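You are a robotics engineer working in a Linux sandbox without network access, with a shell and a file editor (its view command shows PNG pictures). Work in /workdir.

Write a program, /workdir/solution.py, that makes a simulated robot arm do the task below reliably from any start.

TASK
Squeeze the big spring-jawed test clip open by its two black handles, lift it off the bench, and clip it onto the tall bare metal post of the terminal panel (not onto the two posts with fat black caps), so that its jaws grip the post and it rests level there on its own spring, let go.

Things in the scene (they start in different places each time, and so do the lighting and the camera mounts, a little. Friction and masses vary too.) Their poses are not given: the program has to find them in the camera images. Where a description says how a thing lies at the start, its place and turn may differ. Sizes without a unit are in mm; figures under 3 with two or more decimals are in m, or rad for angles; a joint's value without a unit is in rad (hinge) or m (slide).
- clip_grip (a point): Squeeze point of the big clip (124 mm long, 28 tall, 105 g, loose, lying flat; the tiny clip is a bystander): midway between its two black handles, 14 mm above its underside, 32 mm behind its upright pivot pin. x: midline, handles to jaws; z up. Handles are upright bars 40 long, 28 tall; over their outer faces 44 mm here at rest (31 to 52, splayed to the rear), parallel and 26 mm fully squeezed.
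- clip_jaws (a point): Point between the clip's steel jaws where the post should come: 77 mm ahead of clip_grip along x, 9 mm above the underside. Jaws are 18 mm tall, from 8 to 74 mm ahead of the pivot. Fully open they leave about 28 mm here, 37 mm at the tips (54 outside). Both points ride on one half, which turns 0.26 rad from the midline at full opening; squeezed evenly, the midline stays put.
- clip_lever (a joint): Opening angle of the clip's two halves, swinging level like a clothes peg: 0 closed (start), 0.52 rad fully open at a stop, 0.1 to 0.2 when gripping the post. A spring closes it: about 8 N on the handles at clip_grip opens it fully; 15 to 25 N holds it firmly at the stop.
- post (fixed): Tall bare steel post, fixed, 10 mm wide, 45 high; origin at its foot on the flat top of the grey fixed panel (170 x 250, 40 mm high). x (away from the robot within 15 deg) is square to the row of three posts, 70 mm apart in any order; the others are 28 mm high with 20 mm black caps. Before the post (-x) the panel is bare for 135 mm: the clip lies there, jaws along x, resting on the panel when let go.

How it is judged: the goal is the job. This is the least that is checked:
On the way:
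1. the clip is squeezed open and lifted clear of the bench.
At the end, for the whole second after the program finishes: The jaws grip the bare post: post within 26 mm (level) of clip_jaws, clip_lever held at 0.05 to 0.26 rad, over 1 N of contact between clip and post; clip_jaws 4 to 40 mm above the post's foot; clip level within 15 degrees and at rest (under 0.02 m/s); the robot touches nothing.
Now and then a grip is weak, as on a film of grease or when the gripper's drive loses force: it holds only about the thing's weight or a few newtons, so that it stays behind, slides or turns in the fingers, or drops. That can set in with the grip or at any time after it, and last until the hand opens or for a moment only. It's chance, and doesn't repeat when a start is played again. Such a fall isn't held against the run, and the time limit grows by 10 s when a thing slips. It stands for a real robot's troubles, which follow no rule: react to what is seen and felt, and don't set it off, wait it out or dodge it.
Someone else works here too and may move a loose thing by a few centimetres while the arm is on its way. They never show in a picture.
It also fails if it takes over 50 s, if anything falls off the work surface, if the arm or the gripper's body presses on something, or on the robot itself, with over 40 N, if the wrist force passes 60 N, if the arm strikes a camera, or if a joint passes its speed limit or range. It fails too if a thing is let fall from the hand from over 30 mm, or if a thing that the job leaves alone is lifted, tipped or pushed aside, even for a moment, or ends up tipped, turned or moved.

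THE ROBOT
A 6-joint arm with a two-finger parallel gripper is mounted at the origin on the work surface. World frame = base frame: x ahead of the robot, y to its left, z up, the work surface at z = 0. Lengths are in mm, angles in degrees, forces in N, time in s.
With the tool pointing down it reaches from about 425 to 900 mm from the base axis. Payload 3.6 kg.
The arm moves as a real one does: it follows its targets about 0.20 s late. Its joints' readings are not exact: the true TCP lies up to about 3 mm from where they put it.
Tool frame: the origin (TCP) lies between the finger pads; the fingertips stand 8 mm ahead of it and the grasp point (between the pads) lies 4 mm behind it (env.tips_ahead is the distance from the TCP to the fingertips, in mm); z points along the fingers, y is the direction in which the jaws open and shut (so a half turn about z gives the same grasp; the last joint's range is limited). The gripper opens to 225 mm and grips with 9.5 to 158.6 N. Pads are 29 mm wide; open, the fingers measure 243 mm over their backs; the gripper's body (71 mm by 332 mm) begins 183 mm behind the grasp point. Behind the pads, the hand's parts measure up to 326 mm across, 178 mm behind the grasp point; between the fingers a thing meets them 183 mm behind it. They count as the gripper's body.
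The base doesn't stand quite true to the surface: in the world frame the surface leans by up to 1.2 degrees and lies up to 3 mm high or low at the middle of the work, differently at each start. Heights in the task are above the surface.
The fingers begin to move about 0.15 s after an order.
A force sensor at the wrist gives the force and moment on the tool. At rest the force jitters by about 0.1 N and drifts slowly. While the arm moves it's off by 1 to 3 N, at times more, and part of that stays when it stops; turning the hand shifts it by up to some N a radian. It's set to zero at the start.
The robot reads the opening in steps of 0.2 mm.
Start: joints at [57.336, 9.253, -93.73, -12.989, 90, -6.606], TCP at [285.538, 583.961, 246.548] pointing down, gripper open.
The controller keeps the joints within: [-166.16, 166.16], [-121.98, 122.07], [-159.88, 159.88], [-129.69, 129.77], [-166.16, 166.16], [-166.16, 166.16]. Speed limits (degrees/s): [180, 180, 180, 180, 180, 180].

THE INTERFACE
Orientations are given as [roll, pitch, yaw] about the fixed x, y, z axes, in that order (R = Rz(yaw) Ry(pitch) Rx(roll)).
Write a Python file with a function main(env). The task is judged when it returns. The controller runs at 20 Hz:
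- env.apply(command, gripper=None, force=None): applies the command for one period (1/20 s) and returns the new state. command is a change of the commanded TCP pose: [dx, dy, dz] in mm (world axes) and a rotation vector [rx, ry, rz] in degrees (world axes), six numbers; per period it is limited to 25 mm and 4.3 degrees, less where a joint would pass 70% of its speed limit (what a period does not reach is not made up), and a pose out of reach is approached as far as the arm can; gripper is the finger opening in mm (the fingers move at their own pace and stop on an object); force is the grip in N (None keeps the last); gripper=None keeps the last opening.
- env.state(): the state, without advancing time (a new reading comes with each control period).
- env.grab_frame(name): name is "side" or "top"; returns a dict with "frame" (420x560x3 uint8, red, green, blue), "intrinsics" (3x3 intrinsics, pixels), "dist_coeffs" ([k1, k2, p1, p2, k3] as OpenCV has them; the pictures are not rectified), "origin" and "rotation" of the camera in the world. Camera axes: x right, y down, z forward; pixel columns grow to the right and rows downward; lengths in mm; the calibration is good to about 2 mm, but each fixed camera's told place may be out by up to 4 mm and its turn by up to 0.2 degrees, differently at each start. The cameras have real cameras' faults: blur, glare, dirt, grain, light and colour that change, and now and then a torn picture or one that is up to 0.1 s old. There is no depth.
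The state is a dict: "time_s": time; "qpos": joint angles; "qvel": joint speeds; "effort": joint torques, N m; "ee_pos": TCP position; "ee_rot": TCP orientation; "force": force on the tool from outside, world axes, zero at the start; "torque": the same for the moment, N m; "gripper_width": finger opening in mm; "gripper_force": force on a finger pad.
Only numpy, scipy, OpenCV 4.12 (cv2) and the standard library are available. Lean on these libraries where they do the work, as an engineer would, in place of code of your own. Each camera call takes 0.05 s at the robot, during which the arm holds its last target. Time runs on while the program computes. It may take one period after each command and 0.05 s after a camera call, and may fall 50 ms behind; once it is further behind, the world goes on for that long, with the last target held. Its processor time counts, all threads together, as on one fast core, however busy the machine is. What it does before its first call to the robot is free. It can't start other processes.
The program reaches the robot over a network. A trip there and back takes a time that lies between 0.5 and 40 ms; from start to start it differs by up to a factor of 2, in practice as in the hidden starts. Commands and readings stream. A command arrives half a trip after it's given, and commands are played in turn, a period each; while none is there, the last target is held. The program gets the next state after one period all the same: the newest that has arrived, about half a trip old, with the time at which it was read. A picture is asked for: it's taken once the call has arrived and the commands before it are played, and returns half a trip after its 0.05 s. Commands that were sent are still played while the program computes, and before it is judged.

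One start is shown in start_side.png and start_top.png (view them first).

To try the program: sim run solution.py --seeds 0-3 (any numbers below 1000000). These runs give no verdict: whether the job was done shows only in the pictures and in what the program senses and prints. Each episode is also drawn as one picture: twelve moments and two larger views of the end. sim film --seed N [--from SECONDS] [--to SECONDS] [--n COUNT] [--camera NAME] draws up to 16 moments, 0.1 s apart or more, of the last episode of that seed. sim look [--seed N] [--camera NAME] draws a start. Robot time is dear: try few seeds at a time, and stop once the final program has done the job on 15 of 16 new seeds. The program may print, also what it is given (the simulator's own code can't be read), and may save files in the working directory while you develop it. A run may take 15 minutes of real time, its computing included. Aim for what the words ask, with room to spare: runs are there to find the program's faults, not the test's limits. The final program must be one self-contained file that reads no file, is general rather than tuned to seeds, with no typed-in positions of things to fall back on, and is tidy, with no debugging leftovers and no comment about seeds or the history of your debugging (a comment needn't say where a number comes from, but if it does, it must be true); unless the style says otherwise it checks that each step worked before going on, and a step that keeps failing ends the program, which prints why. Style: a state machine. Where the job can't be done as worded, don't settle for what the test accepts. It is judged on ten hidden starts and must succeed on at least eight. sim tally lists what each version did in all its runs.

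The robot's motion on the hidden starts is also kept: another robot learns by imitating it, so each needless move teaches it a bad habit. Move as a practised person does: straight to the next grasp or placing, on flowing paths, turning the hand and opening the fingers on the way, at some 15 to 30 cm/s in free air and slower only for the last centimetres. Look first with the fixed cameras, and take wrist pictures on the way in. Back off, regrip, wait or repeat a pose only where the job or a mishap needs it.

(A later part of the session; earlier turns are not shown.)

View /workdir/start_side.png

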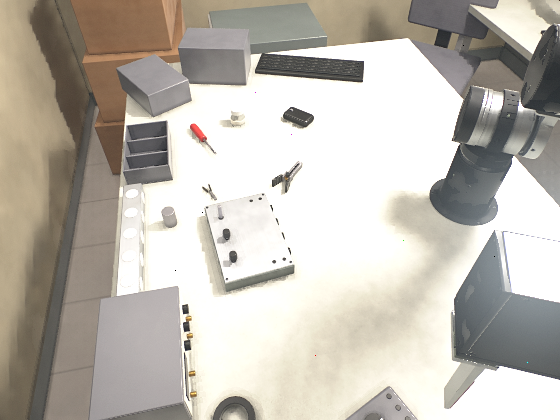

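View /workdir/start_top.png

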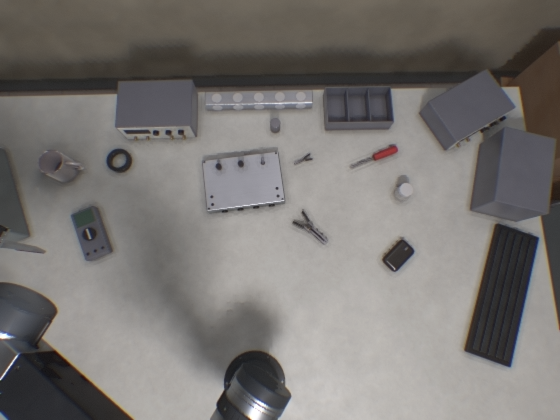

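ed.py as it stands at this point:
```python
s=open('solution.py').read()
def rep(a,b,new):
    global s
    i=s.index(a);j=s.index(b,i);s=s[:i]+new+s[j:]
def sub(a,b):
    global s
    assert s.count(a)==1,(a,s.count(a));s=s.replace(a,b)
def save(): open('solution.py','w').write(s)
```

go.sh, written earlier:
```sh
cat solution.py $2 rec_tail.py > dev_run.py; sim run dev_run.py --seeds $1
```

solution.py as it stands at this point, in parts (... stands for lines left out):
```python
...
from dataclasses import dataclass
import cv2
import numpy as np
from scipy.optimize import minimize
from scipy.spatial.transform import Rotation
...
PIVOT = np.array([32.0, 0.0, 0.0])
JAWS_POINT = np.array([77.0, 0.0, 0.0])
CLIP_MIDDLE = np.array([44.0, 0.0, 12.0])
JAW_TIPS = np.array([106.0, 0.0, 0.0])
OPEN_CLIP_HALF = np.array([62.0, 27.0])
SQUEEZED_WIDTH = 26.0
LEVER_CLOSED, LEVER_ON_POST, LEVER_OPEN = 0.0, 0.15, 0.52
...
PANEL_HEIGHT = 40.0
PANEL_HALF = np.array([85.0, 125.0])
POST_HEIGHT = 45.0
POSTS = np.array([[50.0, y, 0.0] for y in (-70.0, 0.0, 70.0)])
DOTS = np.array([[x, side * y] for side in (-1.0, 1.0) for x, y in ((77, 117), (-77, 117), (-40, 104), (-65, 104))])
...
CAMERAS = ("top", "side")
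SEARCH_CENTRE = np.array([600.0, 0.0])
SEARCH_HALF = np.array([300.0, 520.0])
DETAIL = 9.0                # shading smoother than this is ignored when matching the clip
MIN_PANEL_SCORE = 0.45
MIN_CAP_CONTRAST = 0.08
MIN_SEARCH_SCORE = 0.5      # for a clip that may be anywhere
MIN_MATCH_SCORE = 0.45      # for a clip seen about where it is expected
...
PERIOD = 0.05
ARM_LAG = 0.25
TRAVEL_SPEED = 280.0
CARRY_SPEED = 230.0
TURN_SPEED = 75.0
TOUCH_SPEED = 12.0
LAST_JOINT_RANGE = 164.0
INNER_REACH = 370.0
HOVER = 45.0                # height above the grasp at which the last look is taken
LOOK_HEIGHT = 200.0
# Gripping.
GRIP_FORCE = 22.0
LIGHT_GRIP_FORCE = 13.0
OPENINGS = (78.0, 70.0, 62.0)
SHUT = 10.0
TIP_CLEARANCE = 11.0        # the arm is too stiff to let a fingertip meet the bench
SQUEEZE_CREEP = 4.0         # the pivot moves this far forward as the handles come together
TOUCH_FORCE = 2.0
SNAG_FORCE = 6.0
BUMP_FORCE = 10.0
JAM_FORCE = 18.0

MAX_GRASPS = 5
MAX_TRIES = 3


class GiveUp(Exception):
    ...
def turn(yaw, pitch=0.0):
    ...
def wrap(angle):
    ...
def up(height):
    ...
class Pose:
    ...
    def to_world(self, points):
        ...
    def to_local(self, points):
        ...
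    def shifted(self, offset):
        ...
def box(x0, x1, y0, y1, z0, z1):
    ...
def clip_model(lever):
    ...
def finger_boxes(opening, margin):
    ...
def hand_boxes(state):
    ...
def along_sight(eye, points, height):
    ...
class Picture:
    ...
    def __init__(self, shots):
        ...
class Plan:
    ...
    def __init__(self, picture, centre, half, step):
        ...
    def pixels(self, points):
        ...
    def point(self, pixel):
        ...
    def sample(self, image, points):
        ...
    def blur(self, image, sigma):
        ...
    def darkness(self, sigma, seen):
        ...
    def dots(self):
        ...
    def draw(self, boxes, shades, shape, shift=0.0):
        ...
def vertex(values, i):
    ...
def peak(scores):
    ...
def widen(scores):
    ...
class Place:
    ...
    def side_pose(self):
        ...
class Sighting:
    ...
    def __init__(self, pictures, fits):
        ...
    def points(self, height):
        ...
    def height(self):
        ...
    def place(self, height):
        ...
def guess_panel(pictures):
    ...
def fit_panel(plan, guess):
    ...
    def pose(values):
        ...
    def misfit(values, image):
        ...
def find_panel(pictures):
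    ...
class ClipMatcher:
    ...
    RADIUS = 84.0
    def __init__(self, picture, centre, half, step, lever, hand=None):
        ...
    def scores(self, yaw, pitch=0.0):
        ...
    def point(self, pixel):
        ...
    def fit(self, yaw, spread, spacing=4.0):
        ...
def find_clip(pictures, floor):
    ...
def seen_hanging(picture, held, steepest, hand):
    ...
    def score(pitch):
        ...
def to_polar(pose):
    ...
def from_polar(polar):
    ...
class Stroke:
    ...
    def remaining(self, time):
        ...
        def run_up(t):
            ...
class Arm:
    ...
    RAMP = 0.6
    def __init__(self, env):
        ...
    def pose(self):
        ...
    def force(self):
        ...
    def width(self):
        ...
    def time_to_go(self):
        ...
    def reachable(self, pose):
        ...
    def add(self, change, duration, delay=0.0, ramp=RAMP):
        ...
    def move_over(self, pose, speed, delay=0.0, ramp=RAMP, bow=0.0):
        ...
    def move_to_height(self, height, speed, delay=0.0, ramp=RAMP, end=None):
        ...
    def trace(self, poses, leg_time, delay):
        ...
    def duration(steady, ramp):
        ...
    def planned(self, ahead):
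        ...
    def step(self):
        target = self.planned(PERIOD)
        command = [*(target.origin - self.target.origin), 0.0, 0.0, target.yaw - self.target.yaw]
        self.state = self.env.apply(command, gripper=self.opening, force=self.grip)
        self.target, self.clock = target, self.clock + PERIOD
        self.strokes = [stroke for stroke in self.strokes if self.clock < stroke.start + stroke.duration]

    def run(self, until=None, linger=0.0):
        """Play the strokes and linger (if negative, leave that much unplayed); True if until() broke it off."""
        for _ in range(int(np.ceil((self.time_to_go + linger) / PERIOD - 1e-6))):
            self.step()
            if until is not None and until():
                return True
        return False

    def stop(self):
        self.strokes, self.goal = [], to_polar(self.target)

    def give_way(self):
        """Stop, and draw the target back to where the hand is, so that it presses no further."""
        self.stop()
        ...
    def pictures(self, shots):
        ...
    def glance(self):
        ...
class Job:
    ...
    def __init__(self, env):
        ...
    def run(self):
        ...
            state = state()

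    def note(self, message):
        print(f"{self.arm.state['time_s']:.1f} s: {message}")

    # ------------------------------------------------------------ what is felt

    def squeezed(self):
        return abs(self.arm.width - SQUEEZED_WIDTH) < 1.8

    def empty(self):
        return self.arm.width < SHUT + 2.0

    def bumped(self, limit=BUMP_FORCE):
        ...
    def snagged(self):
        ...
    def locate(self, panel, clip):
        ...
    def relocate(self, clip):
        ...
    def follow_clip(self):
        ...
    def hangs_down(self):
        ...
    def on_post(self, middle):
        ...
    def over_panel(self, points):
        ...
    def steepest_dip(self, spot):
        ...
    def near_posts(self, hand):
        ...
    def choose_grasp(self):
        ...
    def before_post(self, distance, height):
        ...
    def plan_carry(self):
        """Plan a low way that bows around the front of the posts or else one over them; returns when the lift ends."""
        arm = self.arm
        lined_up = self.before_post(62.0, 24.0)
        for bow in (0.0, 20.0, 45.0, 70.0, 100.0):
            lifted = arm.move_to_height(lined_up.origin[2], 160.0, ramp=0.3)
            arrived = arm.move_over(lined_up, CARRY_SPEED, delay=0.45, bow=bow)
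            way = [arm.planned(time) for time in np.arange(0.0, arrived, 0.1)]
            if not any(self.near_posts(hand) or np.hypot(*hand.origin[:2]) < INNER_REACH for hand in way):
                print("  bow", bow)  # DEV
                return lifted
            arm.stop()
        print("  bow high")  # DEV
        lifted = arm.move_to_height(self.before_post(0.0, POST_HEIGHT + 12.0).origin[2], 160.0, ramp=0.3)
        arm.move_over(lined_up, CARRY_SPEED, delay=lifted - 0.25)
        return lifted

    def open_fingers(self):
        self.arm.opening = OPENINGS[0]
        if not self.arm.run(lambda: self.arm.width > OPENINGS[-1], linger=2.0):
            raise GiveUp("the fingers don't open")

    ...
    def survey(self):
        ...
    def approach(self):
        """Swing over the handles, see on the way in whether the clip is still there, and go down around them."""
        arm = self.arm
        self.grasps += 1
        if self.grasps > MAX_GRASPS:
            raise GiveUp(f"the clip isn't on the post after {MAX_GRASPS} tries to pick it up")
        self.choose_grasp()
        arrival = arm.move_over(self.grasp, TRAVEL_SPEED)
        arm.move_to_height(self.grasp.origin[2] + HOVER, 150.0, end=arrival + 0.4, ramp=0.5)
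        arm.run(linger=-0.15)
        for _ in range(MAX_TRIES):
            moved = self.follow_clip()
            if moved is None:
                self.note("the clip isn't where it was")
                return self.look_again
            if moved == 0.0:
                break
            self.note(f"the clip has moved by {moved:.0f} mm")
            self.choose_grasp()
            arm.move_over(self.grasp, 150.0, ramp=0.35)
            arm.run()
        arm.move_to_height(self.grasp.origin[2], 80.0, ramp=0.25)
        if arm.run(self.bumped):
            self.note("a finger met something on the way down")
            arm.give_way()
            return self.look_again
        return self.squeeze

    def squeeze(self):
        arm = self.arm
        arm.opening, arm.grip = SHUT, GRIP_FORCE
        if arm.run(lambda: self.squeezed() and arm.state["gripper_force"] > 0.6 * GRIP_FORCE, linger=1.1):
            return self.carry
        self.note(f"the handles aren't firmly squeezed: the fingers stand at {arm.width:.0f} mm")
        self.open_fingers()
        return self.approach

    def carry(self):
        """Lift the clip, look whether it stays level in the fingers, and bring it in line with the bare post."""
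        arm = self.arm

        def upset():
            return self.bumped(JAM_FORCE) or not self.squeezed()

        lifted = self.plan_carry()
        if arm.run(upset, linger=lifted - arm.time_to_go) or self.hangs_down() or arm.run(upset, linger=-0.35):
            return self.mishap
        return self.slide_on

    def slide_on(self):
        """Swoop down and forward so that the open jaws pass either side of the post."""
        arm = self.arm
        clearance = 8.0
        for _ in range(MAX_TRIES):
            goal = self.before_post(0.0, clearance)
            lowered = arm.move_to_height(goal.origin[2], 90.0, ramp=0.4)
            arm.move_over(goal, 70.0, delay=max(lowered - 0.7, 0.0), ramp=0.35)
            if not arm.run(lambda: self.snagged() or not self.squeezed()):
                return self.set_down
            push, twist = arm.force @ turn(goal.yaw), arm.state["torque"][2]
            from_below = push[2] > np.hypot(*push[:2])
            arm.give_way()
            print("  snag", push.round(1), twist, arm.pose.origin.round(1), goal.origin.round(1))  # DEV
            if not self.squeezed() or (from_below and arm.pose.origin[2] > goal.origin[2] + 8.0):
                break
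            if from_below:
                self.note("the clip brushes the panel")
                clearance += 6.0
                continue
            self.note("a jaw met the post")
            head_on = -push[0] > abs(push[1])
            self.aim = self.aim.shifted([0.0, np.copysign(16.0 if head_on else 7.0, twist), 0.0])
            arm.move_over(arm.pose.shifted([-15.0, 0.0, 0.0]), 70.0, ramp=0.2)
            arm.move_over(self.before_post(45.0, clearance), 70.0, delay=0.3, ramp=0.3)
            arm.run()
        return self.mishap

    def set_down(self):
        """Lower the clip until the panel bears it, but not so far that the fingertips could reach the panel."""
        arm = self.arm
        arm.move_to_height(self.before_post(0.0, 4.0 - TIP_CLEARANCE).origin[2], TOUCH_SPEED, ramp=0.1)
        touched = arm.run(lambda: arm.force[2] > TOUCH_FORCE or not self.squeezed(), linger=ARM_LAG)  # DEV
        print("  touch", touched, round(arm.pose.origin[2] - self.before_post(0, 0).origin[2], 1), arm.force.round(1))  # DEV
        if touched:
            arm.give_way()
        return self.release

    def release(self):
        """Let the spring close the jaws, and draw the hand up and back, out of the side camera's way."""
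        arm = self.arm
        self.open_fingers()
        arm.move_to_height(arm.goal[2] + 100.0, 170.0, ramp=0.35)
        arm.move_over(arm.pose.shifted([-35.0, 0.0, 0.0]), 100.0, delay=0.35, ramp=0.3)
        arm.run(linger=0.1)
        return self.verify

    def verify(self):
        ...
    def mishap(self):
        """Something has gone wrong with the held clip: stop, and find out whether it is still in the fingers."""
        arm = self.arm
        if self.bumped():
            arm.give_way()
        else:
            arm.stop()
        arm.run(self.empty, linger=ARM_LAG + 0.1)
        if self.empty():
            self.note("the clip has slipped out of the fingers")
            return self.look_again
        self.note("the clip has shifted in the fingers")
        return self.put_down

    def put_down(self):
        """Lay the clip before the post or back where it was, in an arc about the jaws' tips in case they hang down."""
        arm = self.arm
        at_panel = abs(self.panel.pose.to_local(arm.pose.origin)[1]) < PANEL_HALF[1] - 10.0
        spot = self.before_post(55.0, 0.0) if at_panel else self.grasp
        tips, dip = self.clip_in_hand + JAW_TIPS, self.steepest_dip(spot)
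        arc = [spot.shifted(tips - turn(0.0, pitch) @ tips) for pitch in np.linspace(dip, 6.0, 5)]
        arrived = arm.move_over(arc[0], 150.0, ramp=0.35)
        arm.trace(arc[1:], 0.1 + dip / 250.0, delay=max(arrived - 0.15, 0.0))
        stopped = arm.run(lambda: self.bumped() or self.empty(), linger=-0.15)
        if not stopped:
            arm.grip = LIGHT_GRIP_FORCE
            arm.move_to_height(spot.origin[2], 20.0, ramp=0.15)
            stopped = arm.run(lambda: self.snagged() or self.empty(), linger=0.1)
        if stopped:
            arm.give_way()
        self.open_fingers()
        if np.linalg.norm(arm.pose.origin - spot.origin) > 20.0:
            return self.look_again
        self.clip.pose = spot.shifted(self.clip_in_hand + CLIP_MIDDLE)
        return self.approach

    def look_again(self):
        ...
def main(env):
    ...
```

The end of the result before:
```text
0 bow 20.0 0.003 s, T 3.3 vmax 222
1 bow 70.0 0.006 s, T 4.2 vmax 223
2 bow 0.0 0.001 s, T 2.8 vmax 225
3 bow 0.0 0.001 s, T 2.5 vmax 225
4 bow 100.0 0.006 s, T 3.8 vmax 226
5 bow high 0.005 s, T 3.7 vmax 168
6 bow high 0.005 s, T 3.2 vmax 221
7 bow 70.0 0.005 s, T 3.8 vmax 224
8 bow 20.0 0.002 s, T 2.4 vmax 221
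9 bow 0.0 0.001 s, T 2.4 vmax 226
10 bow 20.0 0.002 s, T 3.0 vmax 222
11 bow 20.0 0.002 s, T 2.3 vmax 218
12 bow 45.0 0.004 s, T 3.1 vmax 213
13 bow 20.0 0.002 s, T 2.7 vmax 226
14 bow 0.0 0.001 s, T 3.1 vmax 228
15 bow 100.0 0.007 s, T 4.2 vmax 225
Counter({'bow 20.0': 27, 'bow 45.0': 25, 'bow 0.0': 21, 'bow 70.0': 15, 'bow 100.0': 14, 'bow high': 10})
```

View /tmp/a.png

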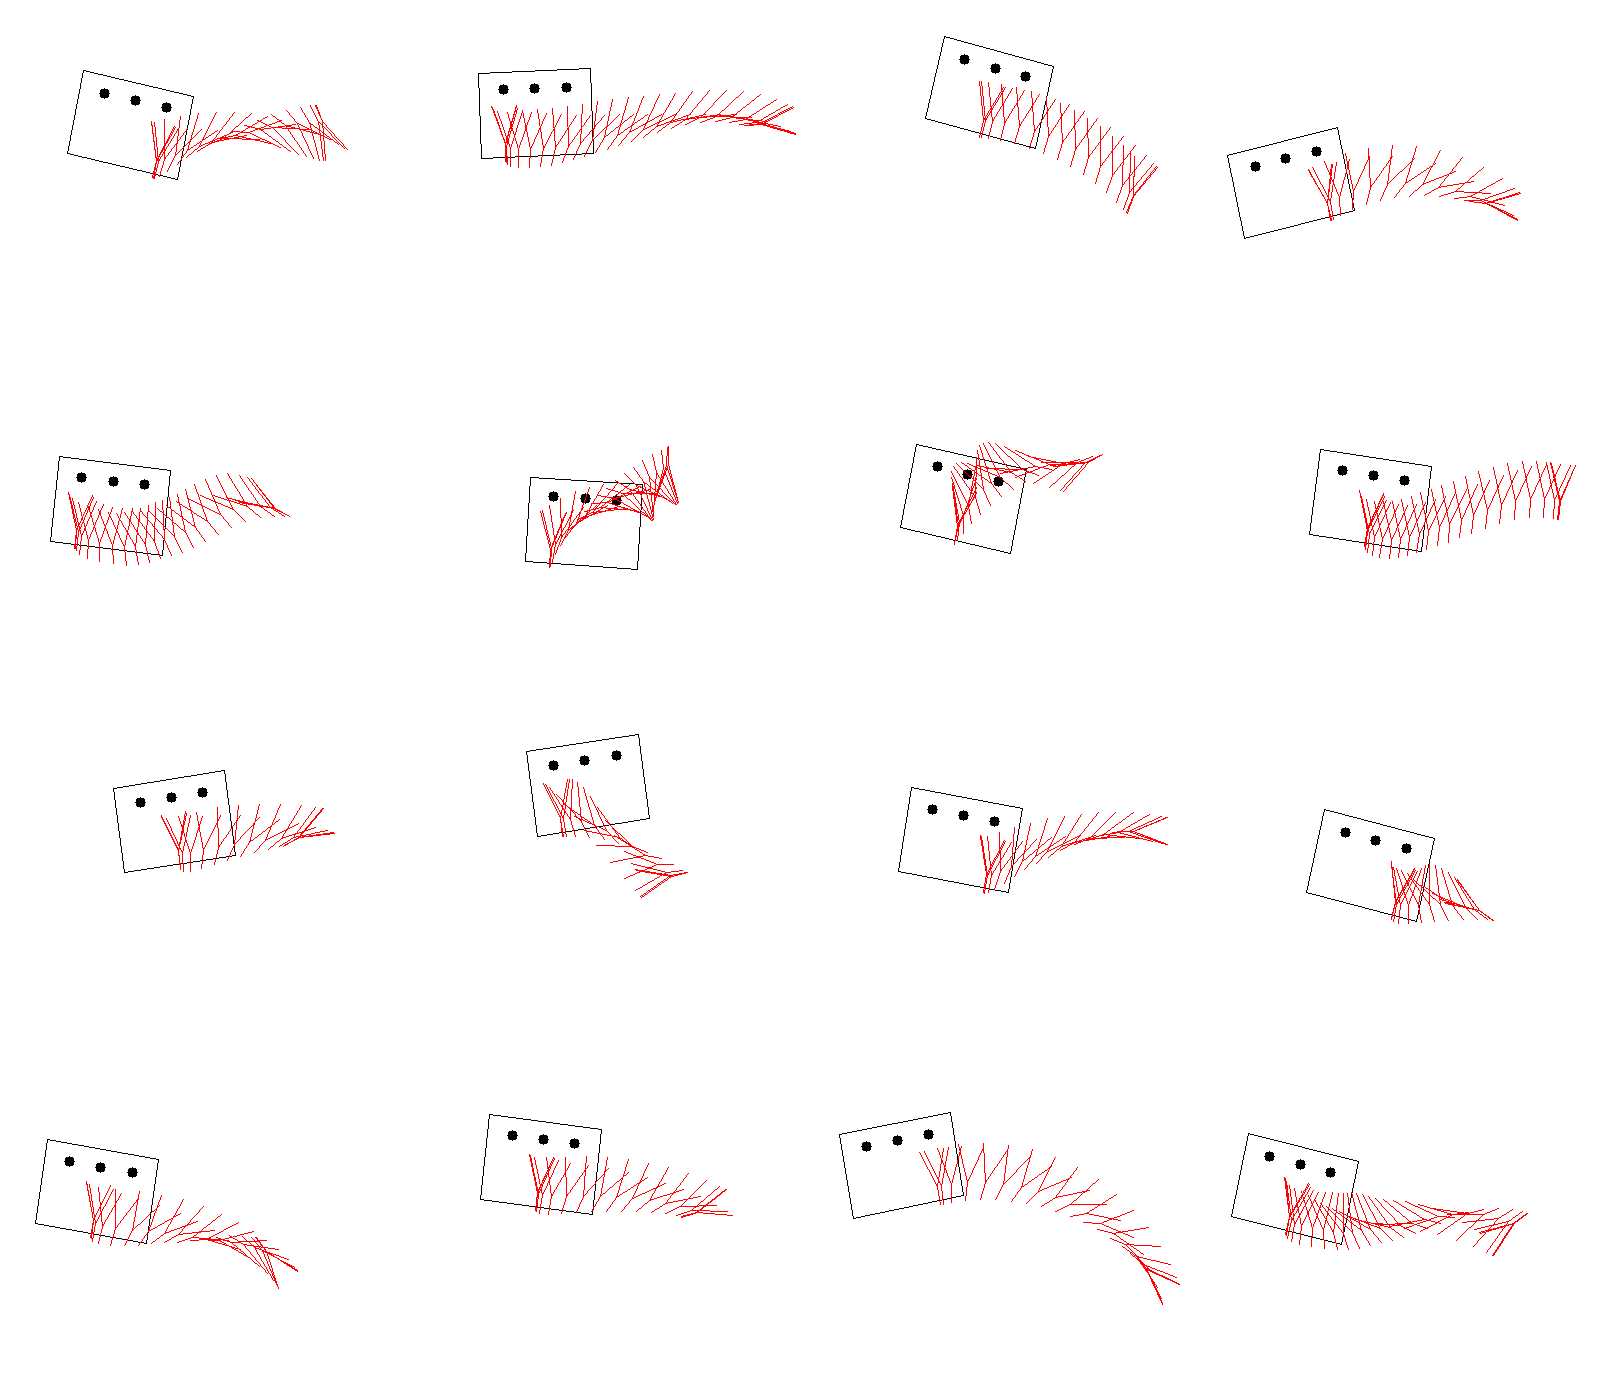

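```bash
cd /workdir; python3 - <<'E'
from ed import *
rep("    def run(self, until","    def stop(self)",'''    def run(self, until=None, duration=None):
        """Play the strokes, to their end or for a given time; True if until() broke it off."""
        for _ in range(int(np.ceil((self.time_to_go if duration is None else duration) / PERIOD - 1e-6))):
            self.step()
            if until is not None and until():
                return True
        return False

''')
sub("OPENINGS[-1], linger=2.0)","OPENINGS[-1], 2.0)")
sub("arm.run(linger=-0.15)\n        for","arm.run(duration=arm.time_to_go - 0.15)\n        for")
sub("GRIP_FORCE, linger=1.1)","GRIP_FORCE, 1.1)")
sub("lifted = self.plan_carry()","lifted, arrived = self.plan_carry()")
sub("arm.run(upset, linger=lifted - arm.time_to_go) or self.hangs_down() or arm.run(upset, linger=-0.35)","arm.run(upset, lifted) or self.hangs_down() or arm.run(upset, arrived - lifted - 0.4)")
sub("                return lifted\n","                return lifted, arrived\n")
sub("""        arm.move_over(lined_up, CARRY_SPEED, delay=lifted - 0.25)
        return lifted""","""        return lifted, arm.move_over(lined_up, CARRY_SPEED, delay=lifted - 0.25)""")
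sub('''"""Plan a low way that bows around the front of the posts or else one over them; returns when the lift ends."""''','''"""Plan a low way that bows around the front of the posts, or else one over them.

        Returns how long from now the lift ends, and the move."""''')
sub("not self.squeezed(), linger=ARM_LAG)","not self.squeezed(), arm.time_to_go + ARM_LAG)")
sub("arm.run(linger=0.1)\n        return self.verify","arm.run(duration=arm.time_to_go + 0.1)\n        return self.verify")
sub("arm.run(self.empty, linger=ARM_LAG + 0.1)","arm.run(self.empty, ARM_LAG + 0.1)")
sub("self.empty(), linger=-0.15)","self.empty(), arm.time_to_go - 0.15)")
sub("self.empty(), linger=0.1)","self.empty(), arm.time_to_go + 0.1)")
assert 'linger' not in s
save()
E
cat > inj.py <<'E'

# test harness: disturbs the grip once; the case is picked from the camera mount so that seeds differ
_main0 = main
class _Inj:
    def __init__(s,env): s.e=env;s.tips_ahead=env.tips_ahead;s.k=None;s.grab_frame=env.grab_frame;s.armed=False
    def hide(s,st):
        if HIDE and s.k is not None and 0<=s.k<N+12 and 24<st['gripper_width']<40: st=dict(st);st['gripper_width']=26.
        return st
    def state(s): return s.hide(s.e.state())
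    def apply(s,c,gripper=None,force=None):
        if s.k is not None:
            s.k+=1
            if 0<=s.k<N and gripper==SHUT: gripper=OPEN
        st=s.e.apply(c,gripper=gripper,force=force)
        if s.k is None and st['gripper_width']<27 and WHEN(JOB[0],st): s.k=-1;print('INJECT at %.2f'%st['time_s'])
        return s.hide(st)
JOB=[]
_init=Job.__init__
def _i(s,e): _init(s,e);JOB.append(s)
Job.__init__=_i
def main(env): _main0(_Inj(env))
E
(echo; echo "N,OPEN,HIDE=8,35,True; WHEN=lambda j,st: j.panel.pose.to_local(st['ee_pos'])[1]>-290 and st['ee_pos'][2]>70"; cat inj.py) > i1.py; sh go.sh 7-10 i1.py | grep -v drawn
```

```text
seed 7: ran (23.32 s, 0.71 s of it while the program computed)
  peaks (forces smoothed over 0.04 s; joint_speed as a share of its limit): {'wrist_N': 16.29, 'joint_speed': 0.28}
  printed:
    LOG logs/21160917660.pkl
    0.00 survey [285.4 583.7 246. ] 224.8
      post [588.6  58.4  42.9] -7.8 clip [ 545.3 -357.     8.6] -6.1 0.79 0.80
    0.00 approach [285.4 583.7 246. ] 224.8
      follow 0.77 [ 0.1 -0.4  0. ] 0.2
    6.53 squeeze [ 501.4 -352.1   21.4] 78.0
    7.18 carry [ 501.8 -352.4   16.4] 25.6
      bow 70.0
      dip 35 [0.67 0.41 0.27 0.22 0.14]
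    INJECT at 8.87
    9.92 mishap [437.7 -36.4  90.2] 30.5
    10.2 s: the clip has slipped out of the fingers
    10.17 look_again [433.  -22.5  90. ] 11.4
      again 0.64 Pose(origin=array([ 416.32213872, -118.67993881,   17.02833621]), yaw=np.float64(-16.819072142662638))
    12.27 approach [ 341.5 -273.9  198.4] 78.0
      follow 0.69 [-1.2 -5.6  0. ] 1.2
    14.5 s: the clip has moved by 7 mm
      follow 0.70 [0.3 0.1 0. ] 0.0
    15.67 squeeze [ 372.9 -111.9   25.3] 78.0
    16.27 carry [ 373. -112.   20.] 27.2
      bow 0.0
      dip 33 [0.6  0.68 0.31 0.21 0.23]
    18.04 slide_on [435.   27.5  86.1] 26.5
    19.29 set_down [505.8  70.8  71.5] 26.5
      touch True 2.6 [-1.1  0.4  2.5]
    20.14 release [510.1  69.8  64.5] 26.5
    21.79 verify [477.7  73.3 165.4] 78.0
      verify 0.72
      on_post [1.3 5.9 0. ] -2.7
    21.9 s: the clip is on the post
seed 8: ran (13.82 s, 0.26 s of it while the program computed)
  peaks (forces smoothed over 0.04 s; joint_speed as a share of its limit): {'wrist_N': 6.56, 'joint_speed': 0.24}; upsets: ['clip was moved 16 mm at 4.4 s']
  printed:
    LOG logs/21160925395.pkl
    0.00 survey [285.4 583.7 246. ] 224.8
      post [645.8  63.6  40.5] 8.2 clip [ 568.1 -227.6   12.1] -63.1 0.81 0.64
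    0.00 approach [285.4 583.7 246. ] 224.8
      follow 0.62 [ 9.1 12.2  0. ] 1.6
    5.1 s: the clip has moved by 16 mm
      follow 0.69 [0.7 0.4 0. ] 0.3
    6.42 squeeze [ 556.9 -176.6   25.8] 78.0
    7.08 carry [ 556.7 -176.5   19.9] 26.7
      bow 20.0
      dip 32 [0.69 0.68 0.35 0.34 0.14]
    INJECT at 7.96
    9.16 slide_on [500.8  20.9  85.6] 25.4
    10.41 set_down [562.2  51.6  68.6] 25.4
      touch True 8.8 [-0.4  0.8  2.8]
    10.61 release [565.7  52.3  68.3] 25.4
    12.26 verify [535.7  50.2 169.9] 78.0
      verify 0.73
      on_post [ 5.5 -0.1  0. ] 1.3
    12.3 s: the clip is on the post
seed 9: ran (30.33 s, 0.65 s of it while the program computed)
  peaks (forces smoothed over 0.04 s; joint_speed as a share of its limit): {'wrist_N': 38.6, 'joint_speed': 0.5}; upsets: ['clip was moved 22 mm at 4.3 s']
  printed:
    LOG logs/21160914670.pkl
    0.00 survey [285.4 583.7 246. ] 224.8
      post [709.4 103.   38.8] 8.2 clip [ 485.4 -150.5   11.1] 101.5 0.79 0.83
    0.00 approach [285.4 583.7 246. ] 224.8
      follow 0.81 [-18.7 -12.3   0. ] 0.0
    5.1 s: the clip has moved by 22 mm
      follow 0.85 [0.1 0.6 0. ] 0.2
    6.54 squeeze [ 475.9 -205.9   25. ] 78.0
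    7.14 carry [ 475.8 -205.8   18.8] 26.7
      bow 0.0
      dip 30 [0.62 0.56 0.37 0.24 0.31]
    INJECT at 7.97
    8.82 mishap [534.9 -88.5  83.7] 26.0
    9.3 s: the clip has shifted in the fingers
    9.28 put_down [539.2 -85.5  85.6] 31.5
    10.07 look_again [536.2 -83.1  83.9] 63.3
      again 0.64 Pose(origin=array([545.89728141, -71.73698527,   9.16146434]), yaw=np.float64(60.20363617767167))
    12.38 approach [ 395.9 -371.   199.8] 78.0
      follow 0.75 [-0.2  3.   0. ] -0.9
    15.79 squeeze [ 524.3 -108.9   23.9] 78.0
    16.9 s: the handles aren't firmly squeezed: the fingers stand at 30 mm
    17.39 approach [ 524.5 -109.    18.6] 68.4
      follow 0.62 [0.5 2.5 0. ] 2.3
    18.98 squeeze [ 525.  -109.2   24.7] 78.0
    20.1 s: the handles aren't firmly squeezed: the fingers stand at 30 mm
    20.57 approach [ 524.5 -109.    18.6] 67.7
      follow 0.62 [-2.4  3.3  0. ] 3.1
    21.3 s: the clip has moved by 6 mm
      follow 0.72 [2.3 1.6 0. ] -0.3
    22.48 squeeze [ 524.7 -107.    24.6] 78.0
    23.08 carry [ 524.3 -106.9   18.6] 27.6
      bow 0.0
      dip 29 [0.51 0.51 0.44 0.43 0.44]
    24.76 slide_on [562.1  27.1  83.6] 25.8
    26.01 set_down [625.9  91.9  66.6] 25.8
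      touch True -1.6 [-3.2 -0.3  8.9]
    27.16 release [630.2  92.5  56.1] 25.8
    28.81 verify [599.7  92.  157.7] 78.0
      verify 0.80
      on_post [ 3.4 -0.3  0. ] -3.3
    28.9 s: the clip is on the post
seed 10: ran (20.6 s, 0.26 s of it while the program computed)
  peaks (forces smoothed over 0.04 s; joint_speed as a share of its limit): {'wrist_N': 25.71, 'joint_speed': 0.2}
  printed:
    LOG logs/21160914734.pkl
    0.00 survey [285.4 583.7 246. ] 224.8
      post [597.1  11.2  41.8] -10.0 clip [ 577.  -305.7    9. ] -89.9 0.81 0.81
    0.00 approach [285.4 583.7 246. ] 224.8
      follow 0.79 [ 0.2 -0.4  0. ] -0.1
    6.09 squeeze [ 576.8 -261.6   21.8] 78.0
    6.74 carry [ 577.2 -261.8   16.8] 25.6
      bow 20.0
      dip 35 [0.47 0.45 0.35 0.5  0.33]
    INJECT at 8.07
    9.12 mishap [476.  -15.2  86.8] 28.3
    9.6 s: the clip has shifted in the fingers
    9.57 put_down [475.  -12.2  88.7] 26.9
    11.68 approach [464.3  35.3  67.8] 63.7
      follow 0.65 [8.2 4.4 0. ] 0.3
    12.3 s: the clip has moved by 9 mm
      follow 0.70 [-0.2 -0.6  0. ] 0.7
    13.53 squeeze [476.7  38.5  67.9] 78.0
    14.12 carry [475.7  38.6  61.6] 27.0
      bow high
      dip 27 [0.57 0.45 0.4  0.31 0.16]
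    14.91 slide_on [465.4  39.4 109.3] 27.0
    16.41 set_down [514.3  26.   70. ] 27.0
      touch True 0.2 [-3.7 -0.3  9.4]
    17.41 release [518.2  25.3  61. ] 27.0
    19.06 verify [485.9  29.4 160.9] 78.0
      verify 0.79
      on_post [-0.3 -0.5  0. ] -2.3
    19.1 s: the clip is on the post
4 run
Traceback (most recent call last):
  File "<stdin>", line 27, in <module>
AssertionError
```

```bash
cd /workdir; python3 - <<'E'
from ed import *
rep("    def run(self, until","    def stop(self)",'''    def run(self, until=None, duration=None):
        """Play the strokes, to their end or for a given time; True if until() broke it off."""
        for _ in range(int(np.ceil((self.time_to_go if duration is None else duration) / PERIOD - 1e-6))):
            self.step()
            if until is not None and until():
                return True
        return False

''')
sub("OPENINGS[-1], linger=2.0)","OPENINGS[-1], 2.0)")
sub("arm.run(linger=-0.15)\n        for","arm.run(duration=arm.time_to_go - 0.15)\n        for")
rep("    def squeeze(self):","    def slide_on",'''    def squeeze(self):
        arm = self.arm
        arm.opening, arm.grip = SHUT, GRIP_FORCE
        if arm.run(lambda: self.squeezed(BLOCKED_JAW_SLACK) and arm.state["gripper_force"] > 0.7 * GRIP_FORCE, 1.1):
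            return self.carry
        self.note(f"the handles aren't firmly squeezed: the fingers stand at {arm.width:.0f} mm")
        self.open_fingers()
        return self.approach

    def carry(self):
        """Lift the clip, look whether it stays level in the fingers, and bring it in line with the bare post."""
        arm = self.arm
        lifted, arrived = self.plan_carry()
        if (arm.run(lambda: self.bumped(JAM_FORCE) or not self.squeezed(BLOCKED_JAW_SLACK), lifted)
                or self.hangs_down()
                or arm.run(lambda: self.bumped() or not self.squeezed(), arrived - lifted - 0.4)):
            return self.mishap
        return self.slide_on

''')
sub('''    def squeezed(self):
        return abs(self.arm.width - SQUEEZED_WIDTH) < 1.8''','''    def squeezed(self, slack=0.0):
        return -2.0 < self.arm.width - SQUEEZED_WIDTH < 2.0 + slack''')
sub("TOUCH_FORCE = 2.0\n","BLOCKED_JAW_SLACK = 6.0     # a jaw that opens against the panel keeps the handles apart until it is lifted clear\nTOUCH_FORCE = 3.5\n")
sub("JAM_FORCE = 18.0","JAM_FORCE = 25.0")
sub("                return lifted\n","                return lifted, arrived\n")
sub("""        arm.move_over(lined_up, CARRY_SPEED, delay=lifted - 0.25)
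        return lifted""","""        return lifted, arm.move_over(lined_up, CARRY_SPEED, delay=lifted - 0.25)""")
sub('''"""Plan a low way that bows around the front of the posts or else one over them; returns when the lift ends."""''','''"""Plan a low way around the front of the posts, or else one over them; returns when lift and move end."""''')
sub("not self.squeezed(), linger=ARM_LAG)","not self.squeezed(), arm.time_to_go + ARM_LAG)")
sub("arm.run(linger=0.1)\n        return self.verify","arm.run(duration=arm.time_to_go + 0.1)\n        return self.verify")
sub("arm.run(self.empty, linger=ARM_LAG + 0.1)","arm.run(self.empty, ARM_LAG + 0.1)")
sub("self.empty(), linger=-0.15)","self.empty(), arm.time_to_go - 0.15)")
sub("self.empty(), linger=0.1)","self.empty(), arm.time_to_go + 0.1)")
save()
E
grep -c linger solution.py
(echo; echo "N,OPEN,HIDE=10,35,True; WHEN=lambda j,st: True"; cat inj.py) > i1.py; sh go.sh 12-13 i1.py | grep -v drawn
cat > i2.py <<'E'

_s=Job.survey
def survey(self):
    n=_s(self); e=[12.,-20.,-12.5,17.][int(self.aim.origin[0]*100)%4]; print('AIM ERROR',e)
    self.aim=self.aim.shifted([0,e,0]); return n
Job.survey=survey
E
sh go.sh 14-17 i2.py | grep -v drawn
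```

```text
0
seed 12: ran (20.28 s, 0.27 s of it while the program computed)
  peaks (forces smoothed over 0.04 s; joint_speed as a share of its limit): {'wrist_N': 26.67, 'joint_speed': 0.27}
  printed:
    LOG logs/21211493471.pkl
    0.00 survey [285.4 583.7 246. ] 224.8
      post [605.6 220.2  39.6] -9.2 clip [ 430.5 -153.4   13.5] -139.8 0.81 0.60
    0.00 approach [285.4 583.7 246. ] 224.8
      follow 0.59 [ 0.  -0.1  0. ] 0.2
    5.75 squeeze [ 464.2 -124.7   26.1] 78.0
    INJECT at 6.35
    6.35 carry [ 464.5 -124.9   21.2] 25.6
      bow 45.0
      dip 29 [0.28 0.23 0.39 0.47 0.37]
    7.12 mishap [ 460.3 -122.7   72.1] 26.0
    7.5 s: the clip has shifted in the fingers
    7.47 put_down [ 464.1 -118.7   81.7] 26.0
    10.12 approach [ 460.7 -125.5   23.3] 65.0
      follow 0.62 [-2.   0.4  0. ] -0.2
    11.64 squeeze [ 464.  -128.6   29.2] 78.0
    12.24 carry [ 461.7 -127.5   21.4] 25.6
      bow 45.0
      dip 29 [0.64 0.54 0.32 0.42 0.32]
    14.81 slide_on [448.  173.2  83.9] 25.6
    16.06 set_down [522.2 234.7  67.6] 25.6
      touch True 0.5 [-4.4  0.1 16.5]
    17.11 release [527.5 234.   59.1] 25.6
    18.76 verify [496.4 238.5 160.6] 78.0
      verify 0.72
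      on_post [-1.   0.9  0. ] -2.2
    18.8 s: the clip is on the post
seed 13: ran (21.37 s, 0.27 s of it while the program computed)
  peaks (forces smoothed over 0.04 s; joint_speed as a share of its limit): {'wrist_N': 26.33, 'joint_speed': 0.2}; upsets: ['clip was moved 32 mm at 4.0 s']
  printed:
    LOG logs/21211505451.pkl
    0.00 survey [285.4 583.7 246. ] 224.8
      post [660.6 125.9  42.1] -6.7 clip [ 517.5 -224.3   12.8] -74.7 0.83 0.85
    0.00 approach [285.4 583.7 246. ] 224.8
      follow 0.87 [-17.4 -26.4   0. ] -0.3
    5.1 s: the clip has moved by 32 mm
      follow 0.84 [-0.5 -0.2  0. ] -0.5
    6.58 squeeze [ 489.  -208.    26.4] 78.0
    INJECT at 7.18
    7.18 carry [ 489.1 -208.    20.5] 26.7
      bow 20.0
      dip 33 [0.22 0.26 0.28 0.33 0.35]
    9.31 mishap [518.5  28.5  88.7] 27.0
    9.7 s: the clip has shifted in the fingers
    9.66 put_down [517.9  37.6  89.1] 25.4
    12.36 approach [527.3 142.   65.4] 63.7
      follow 0.54 [11.7  2.7  0. ] 1.5
    13.0 s: the clip has moved by 13 mm
      follow 0.51 [-4.6  0.3  0. ] -0.1
    14.31 squeeze [541.4 143.2  67.1] 78.0
    14.91 carry [541.5 143.2  61.8] 26.9
      bow high
      dip 28 [0.24 0.21 0.22 0.3  0.36]
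    15.68 slide_on [533.  142.1 109.8] 26.7
    17.18 set_down [577.1 136.4  70.2] 26.7
      touch True 0.3 [-1.6 -0.7  6.5]
    18.18 release [581.1 135.8  61.3] 26.9
    19.83 verify [551.7 138.8 163.7] 78.0
      verify 0.76
      on_post [ 7.1 -1.3  0. ] -0.7
    19.9 s: the clip is on the post
2 run
seed 14: ran (15.63 s, 0.26 s of it while the program computed)
  peaks (forces smoothed over 0.04 s; joint_speed as a share of its limit): {'wrist_N': 18.84, 'joint_speed': 0.27}
  printed:
    LOG logs/21225451294.pkl
    0.00 survey [285.4 583.7 246. ] 224.8
      post [671.3 158.5  40.7] 10.4 clip [ 396.  -331.6   12.1] -133.3 0.79 0.69
    AIM ERROR -12.5
    0.00 approach [285.4 583.7 246. ] 224.8
      follow 0.68 [ 0.7 -0.5  0. ] 1.8
    6.58 squeeze [ 426.1 -299.4   25.4] 78.0
    7.22 carry [ 426.4 -299.6   19.8] 25.6
      bow 0.0
      dip 33 [0.49 0.4  0.26 0.31 0.25]
    10.02 slide_on [540.1  61.1  87.1] 25.6
    11.27 set_down [590.3 131.1  68.7] 25.6
      touch True -1.3 [-2.9  0.8  8.4]
    12.42 release [594.9 132.1  58.4] 25.6
    14.07 verify [564.6 129.  160.7] 78.0
      verify 0.59
      on_post [0.6 0.8 0. ] 4.6
    14.2 s: the clip is on the post
seed 15: ran (17.48 s, 0.26 s of it while the program computed)
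  peaks (forces smoothed over 0.04 s; joint_speed as a share of its limit): {'wrist_N': 16.03, 'joint_speed': 0.4}
  printed:
    LOG logs/21225484579.pkl
    0.00 survey [285.4 583.7 246. ] 224.8
      post [610.5 222.1  43.4] -13.0 clip [ 488.4 -247.5    8.7] 124.7 0.84 0.74
    AIM ERROR 12.0
    0.00 approach [285.4 583.7 246. ] 224.8
      follow 0.83 [-0.4 -0.4  0. ] 0.5
    6.27 squeeze [ 513.4 -283.3   21.5] 78.0
    6.92 carry [ 513.8 -283.5   16.4] 25.8
      bow 100.0
      dip 35 [0.64 0.5  0.31 0.19 0.21]
    10.49 slide_on [447.  196.6  86.7] 25.8
      snag [-7.3  0.5  2.1] -0.29934718412986444 [512.4 259.5  72.1] [534.3 252.   70.4]
    11.4 s: a jaw met the post
    13.39 set_down [528.1 237.6  71. ] 25.6
      touch True 2.2 [-2.   0.5 10.2]
    14.29 release [532.4 237.3  64.6] 25.6
    15.94 verify [501.4 244.  165.5] 78.0
      verify 0.64
      on_post [10.   1.6  0. ] -1.4
    16.0 s: the clip is on the post
seed 16: ran (17.08 s, 0.27 s of it while the program computed)
  peaks (forces smoothed over 0.04 s; joint_speed as a share of its limit): {'wrist_N': 25.14, 'joint_speed': 0.46}; upsets: ['clip was moved 20 mm at 3.9 s']
  printed:
    LOG logs/21225653295.pkl
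    0.00 survey [285.4 583.7 246. ] 224.8
      post [554.6  87.   39.7] -4.3 clip [ 577.7 -135.8   12.3] 110.3 0.73 0.73
    AIM ERROR -12.5
    0.00 approach [285.4 583.7 246. ] 224.8
      follow 0.66 [19.8 -4.   0. ] -0.0
    5.0 s: the clip has moved by 20 mm
      follow 0.65 [-0.3  0.1  0. ] -0.1
    6.38 squeeze [ 613.1 -181.    25.8] 78.0
    7.03 carry [ 613.1 -181.    20.1] 25.9
      bow high
      dip 64 [0.63 0.54 0.44 0.29 0.18]
    9.71 slide_on [451.8  60.  119.2] 25.9
      snag [-2.5  6.8 -0.7] 0.5751063618012963 [451.3  84.6  66.6] [472.9  80.6  66.7]
    11.0 s: a jaw met the post
    12.71 set_down [467.7  88.8  66.7] 25.6
      touch True -0.9 [-3.1  1.3 13.5]
    13.86 release [475.1  87.8  57.8] 25.6
    15.51 verify [441.7  88.5 157.7] 78.0
      verify 0.68
      on_post [-4.1  0.3  0. ] 4.2
    15.6 s: the clip is on the post
seed 17: ran (15.47 s, 0.27 s of it while the program computed)
  peaks (forces smoothed over 0.04 s; joint_speed as a share of its limit): {'wrist_N': 20.05, 'joint_speed': 0.34}
  printed:
    LOG logs/21225562878.pkl
    0.00 survey [285.4 583.7 246. ] 224.8
      post [585.8 -27.1  43.4] -3.8 clip [ 445.9 -381.7   10.5] -160.0 0.85 0.76
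    AIM ERROR -12.5
    0.00 approach [285.4 583.7 246. ] 224.8
      follow 0.82 [ 0.1 -0.3  0. ] 0.2
    6.57 squeeze [ 487.3 -366.2   23.3] 78.0
    7.22 carry [ 487.6 -366.5   18.3] 26.1
      bow 0.0
      dip 34 [0.41 0.49 0.34 0.27 0.21]
    10.09 slide_on [461.6 -65.   89. ] 26.1
    11.34 set_down [500.9 -33.8  71.4] 26.1
      touch True 1.1 [-2.2  1.5  7.9]
    12.29 release [505.4 -34.1  63.5] 25.8
    13.94 verify [472.6 -29.4 164.1] 78.0
      verify 0.71
      on_post [ 3.8 -1.3  0. ] 6.6
    14.0 s: the clip is on the post
4 run
```

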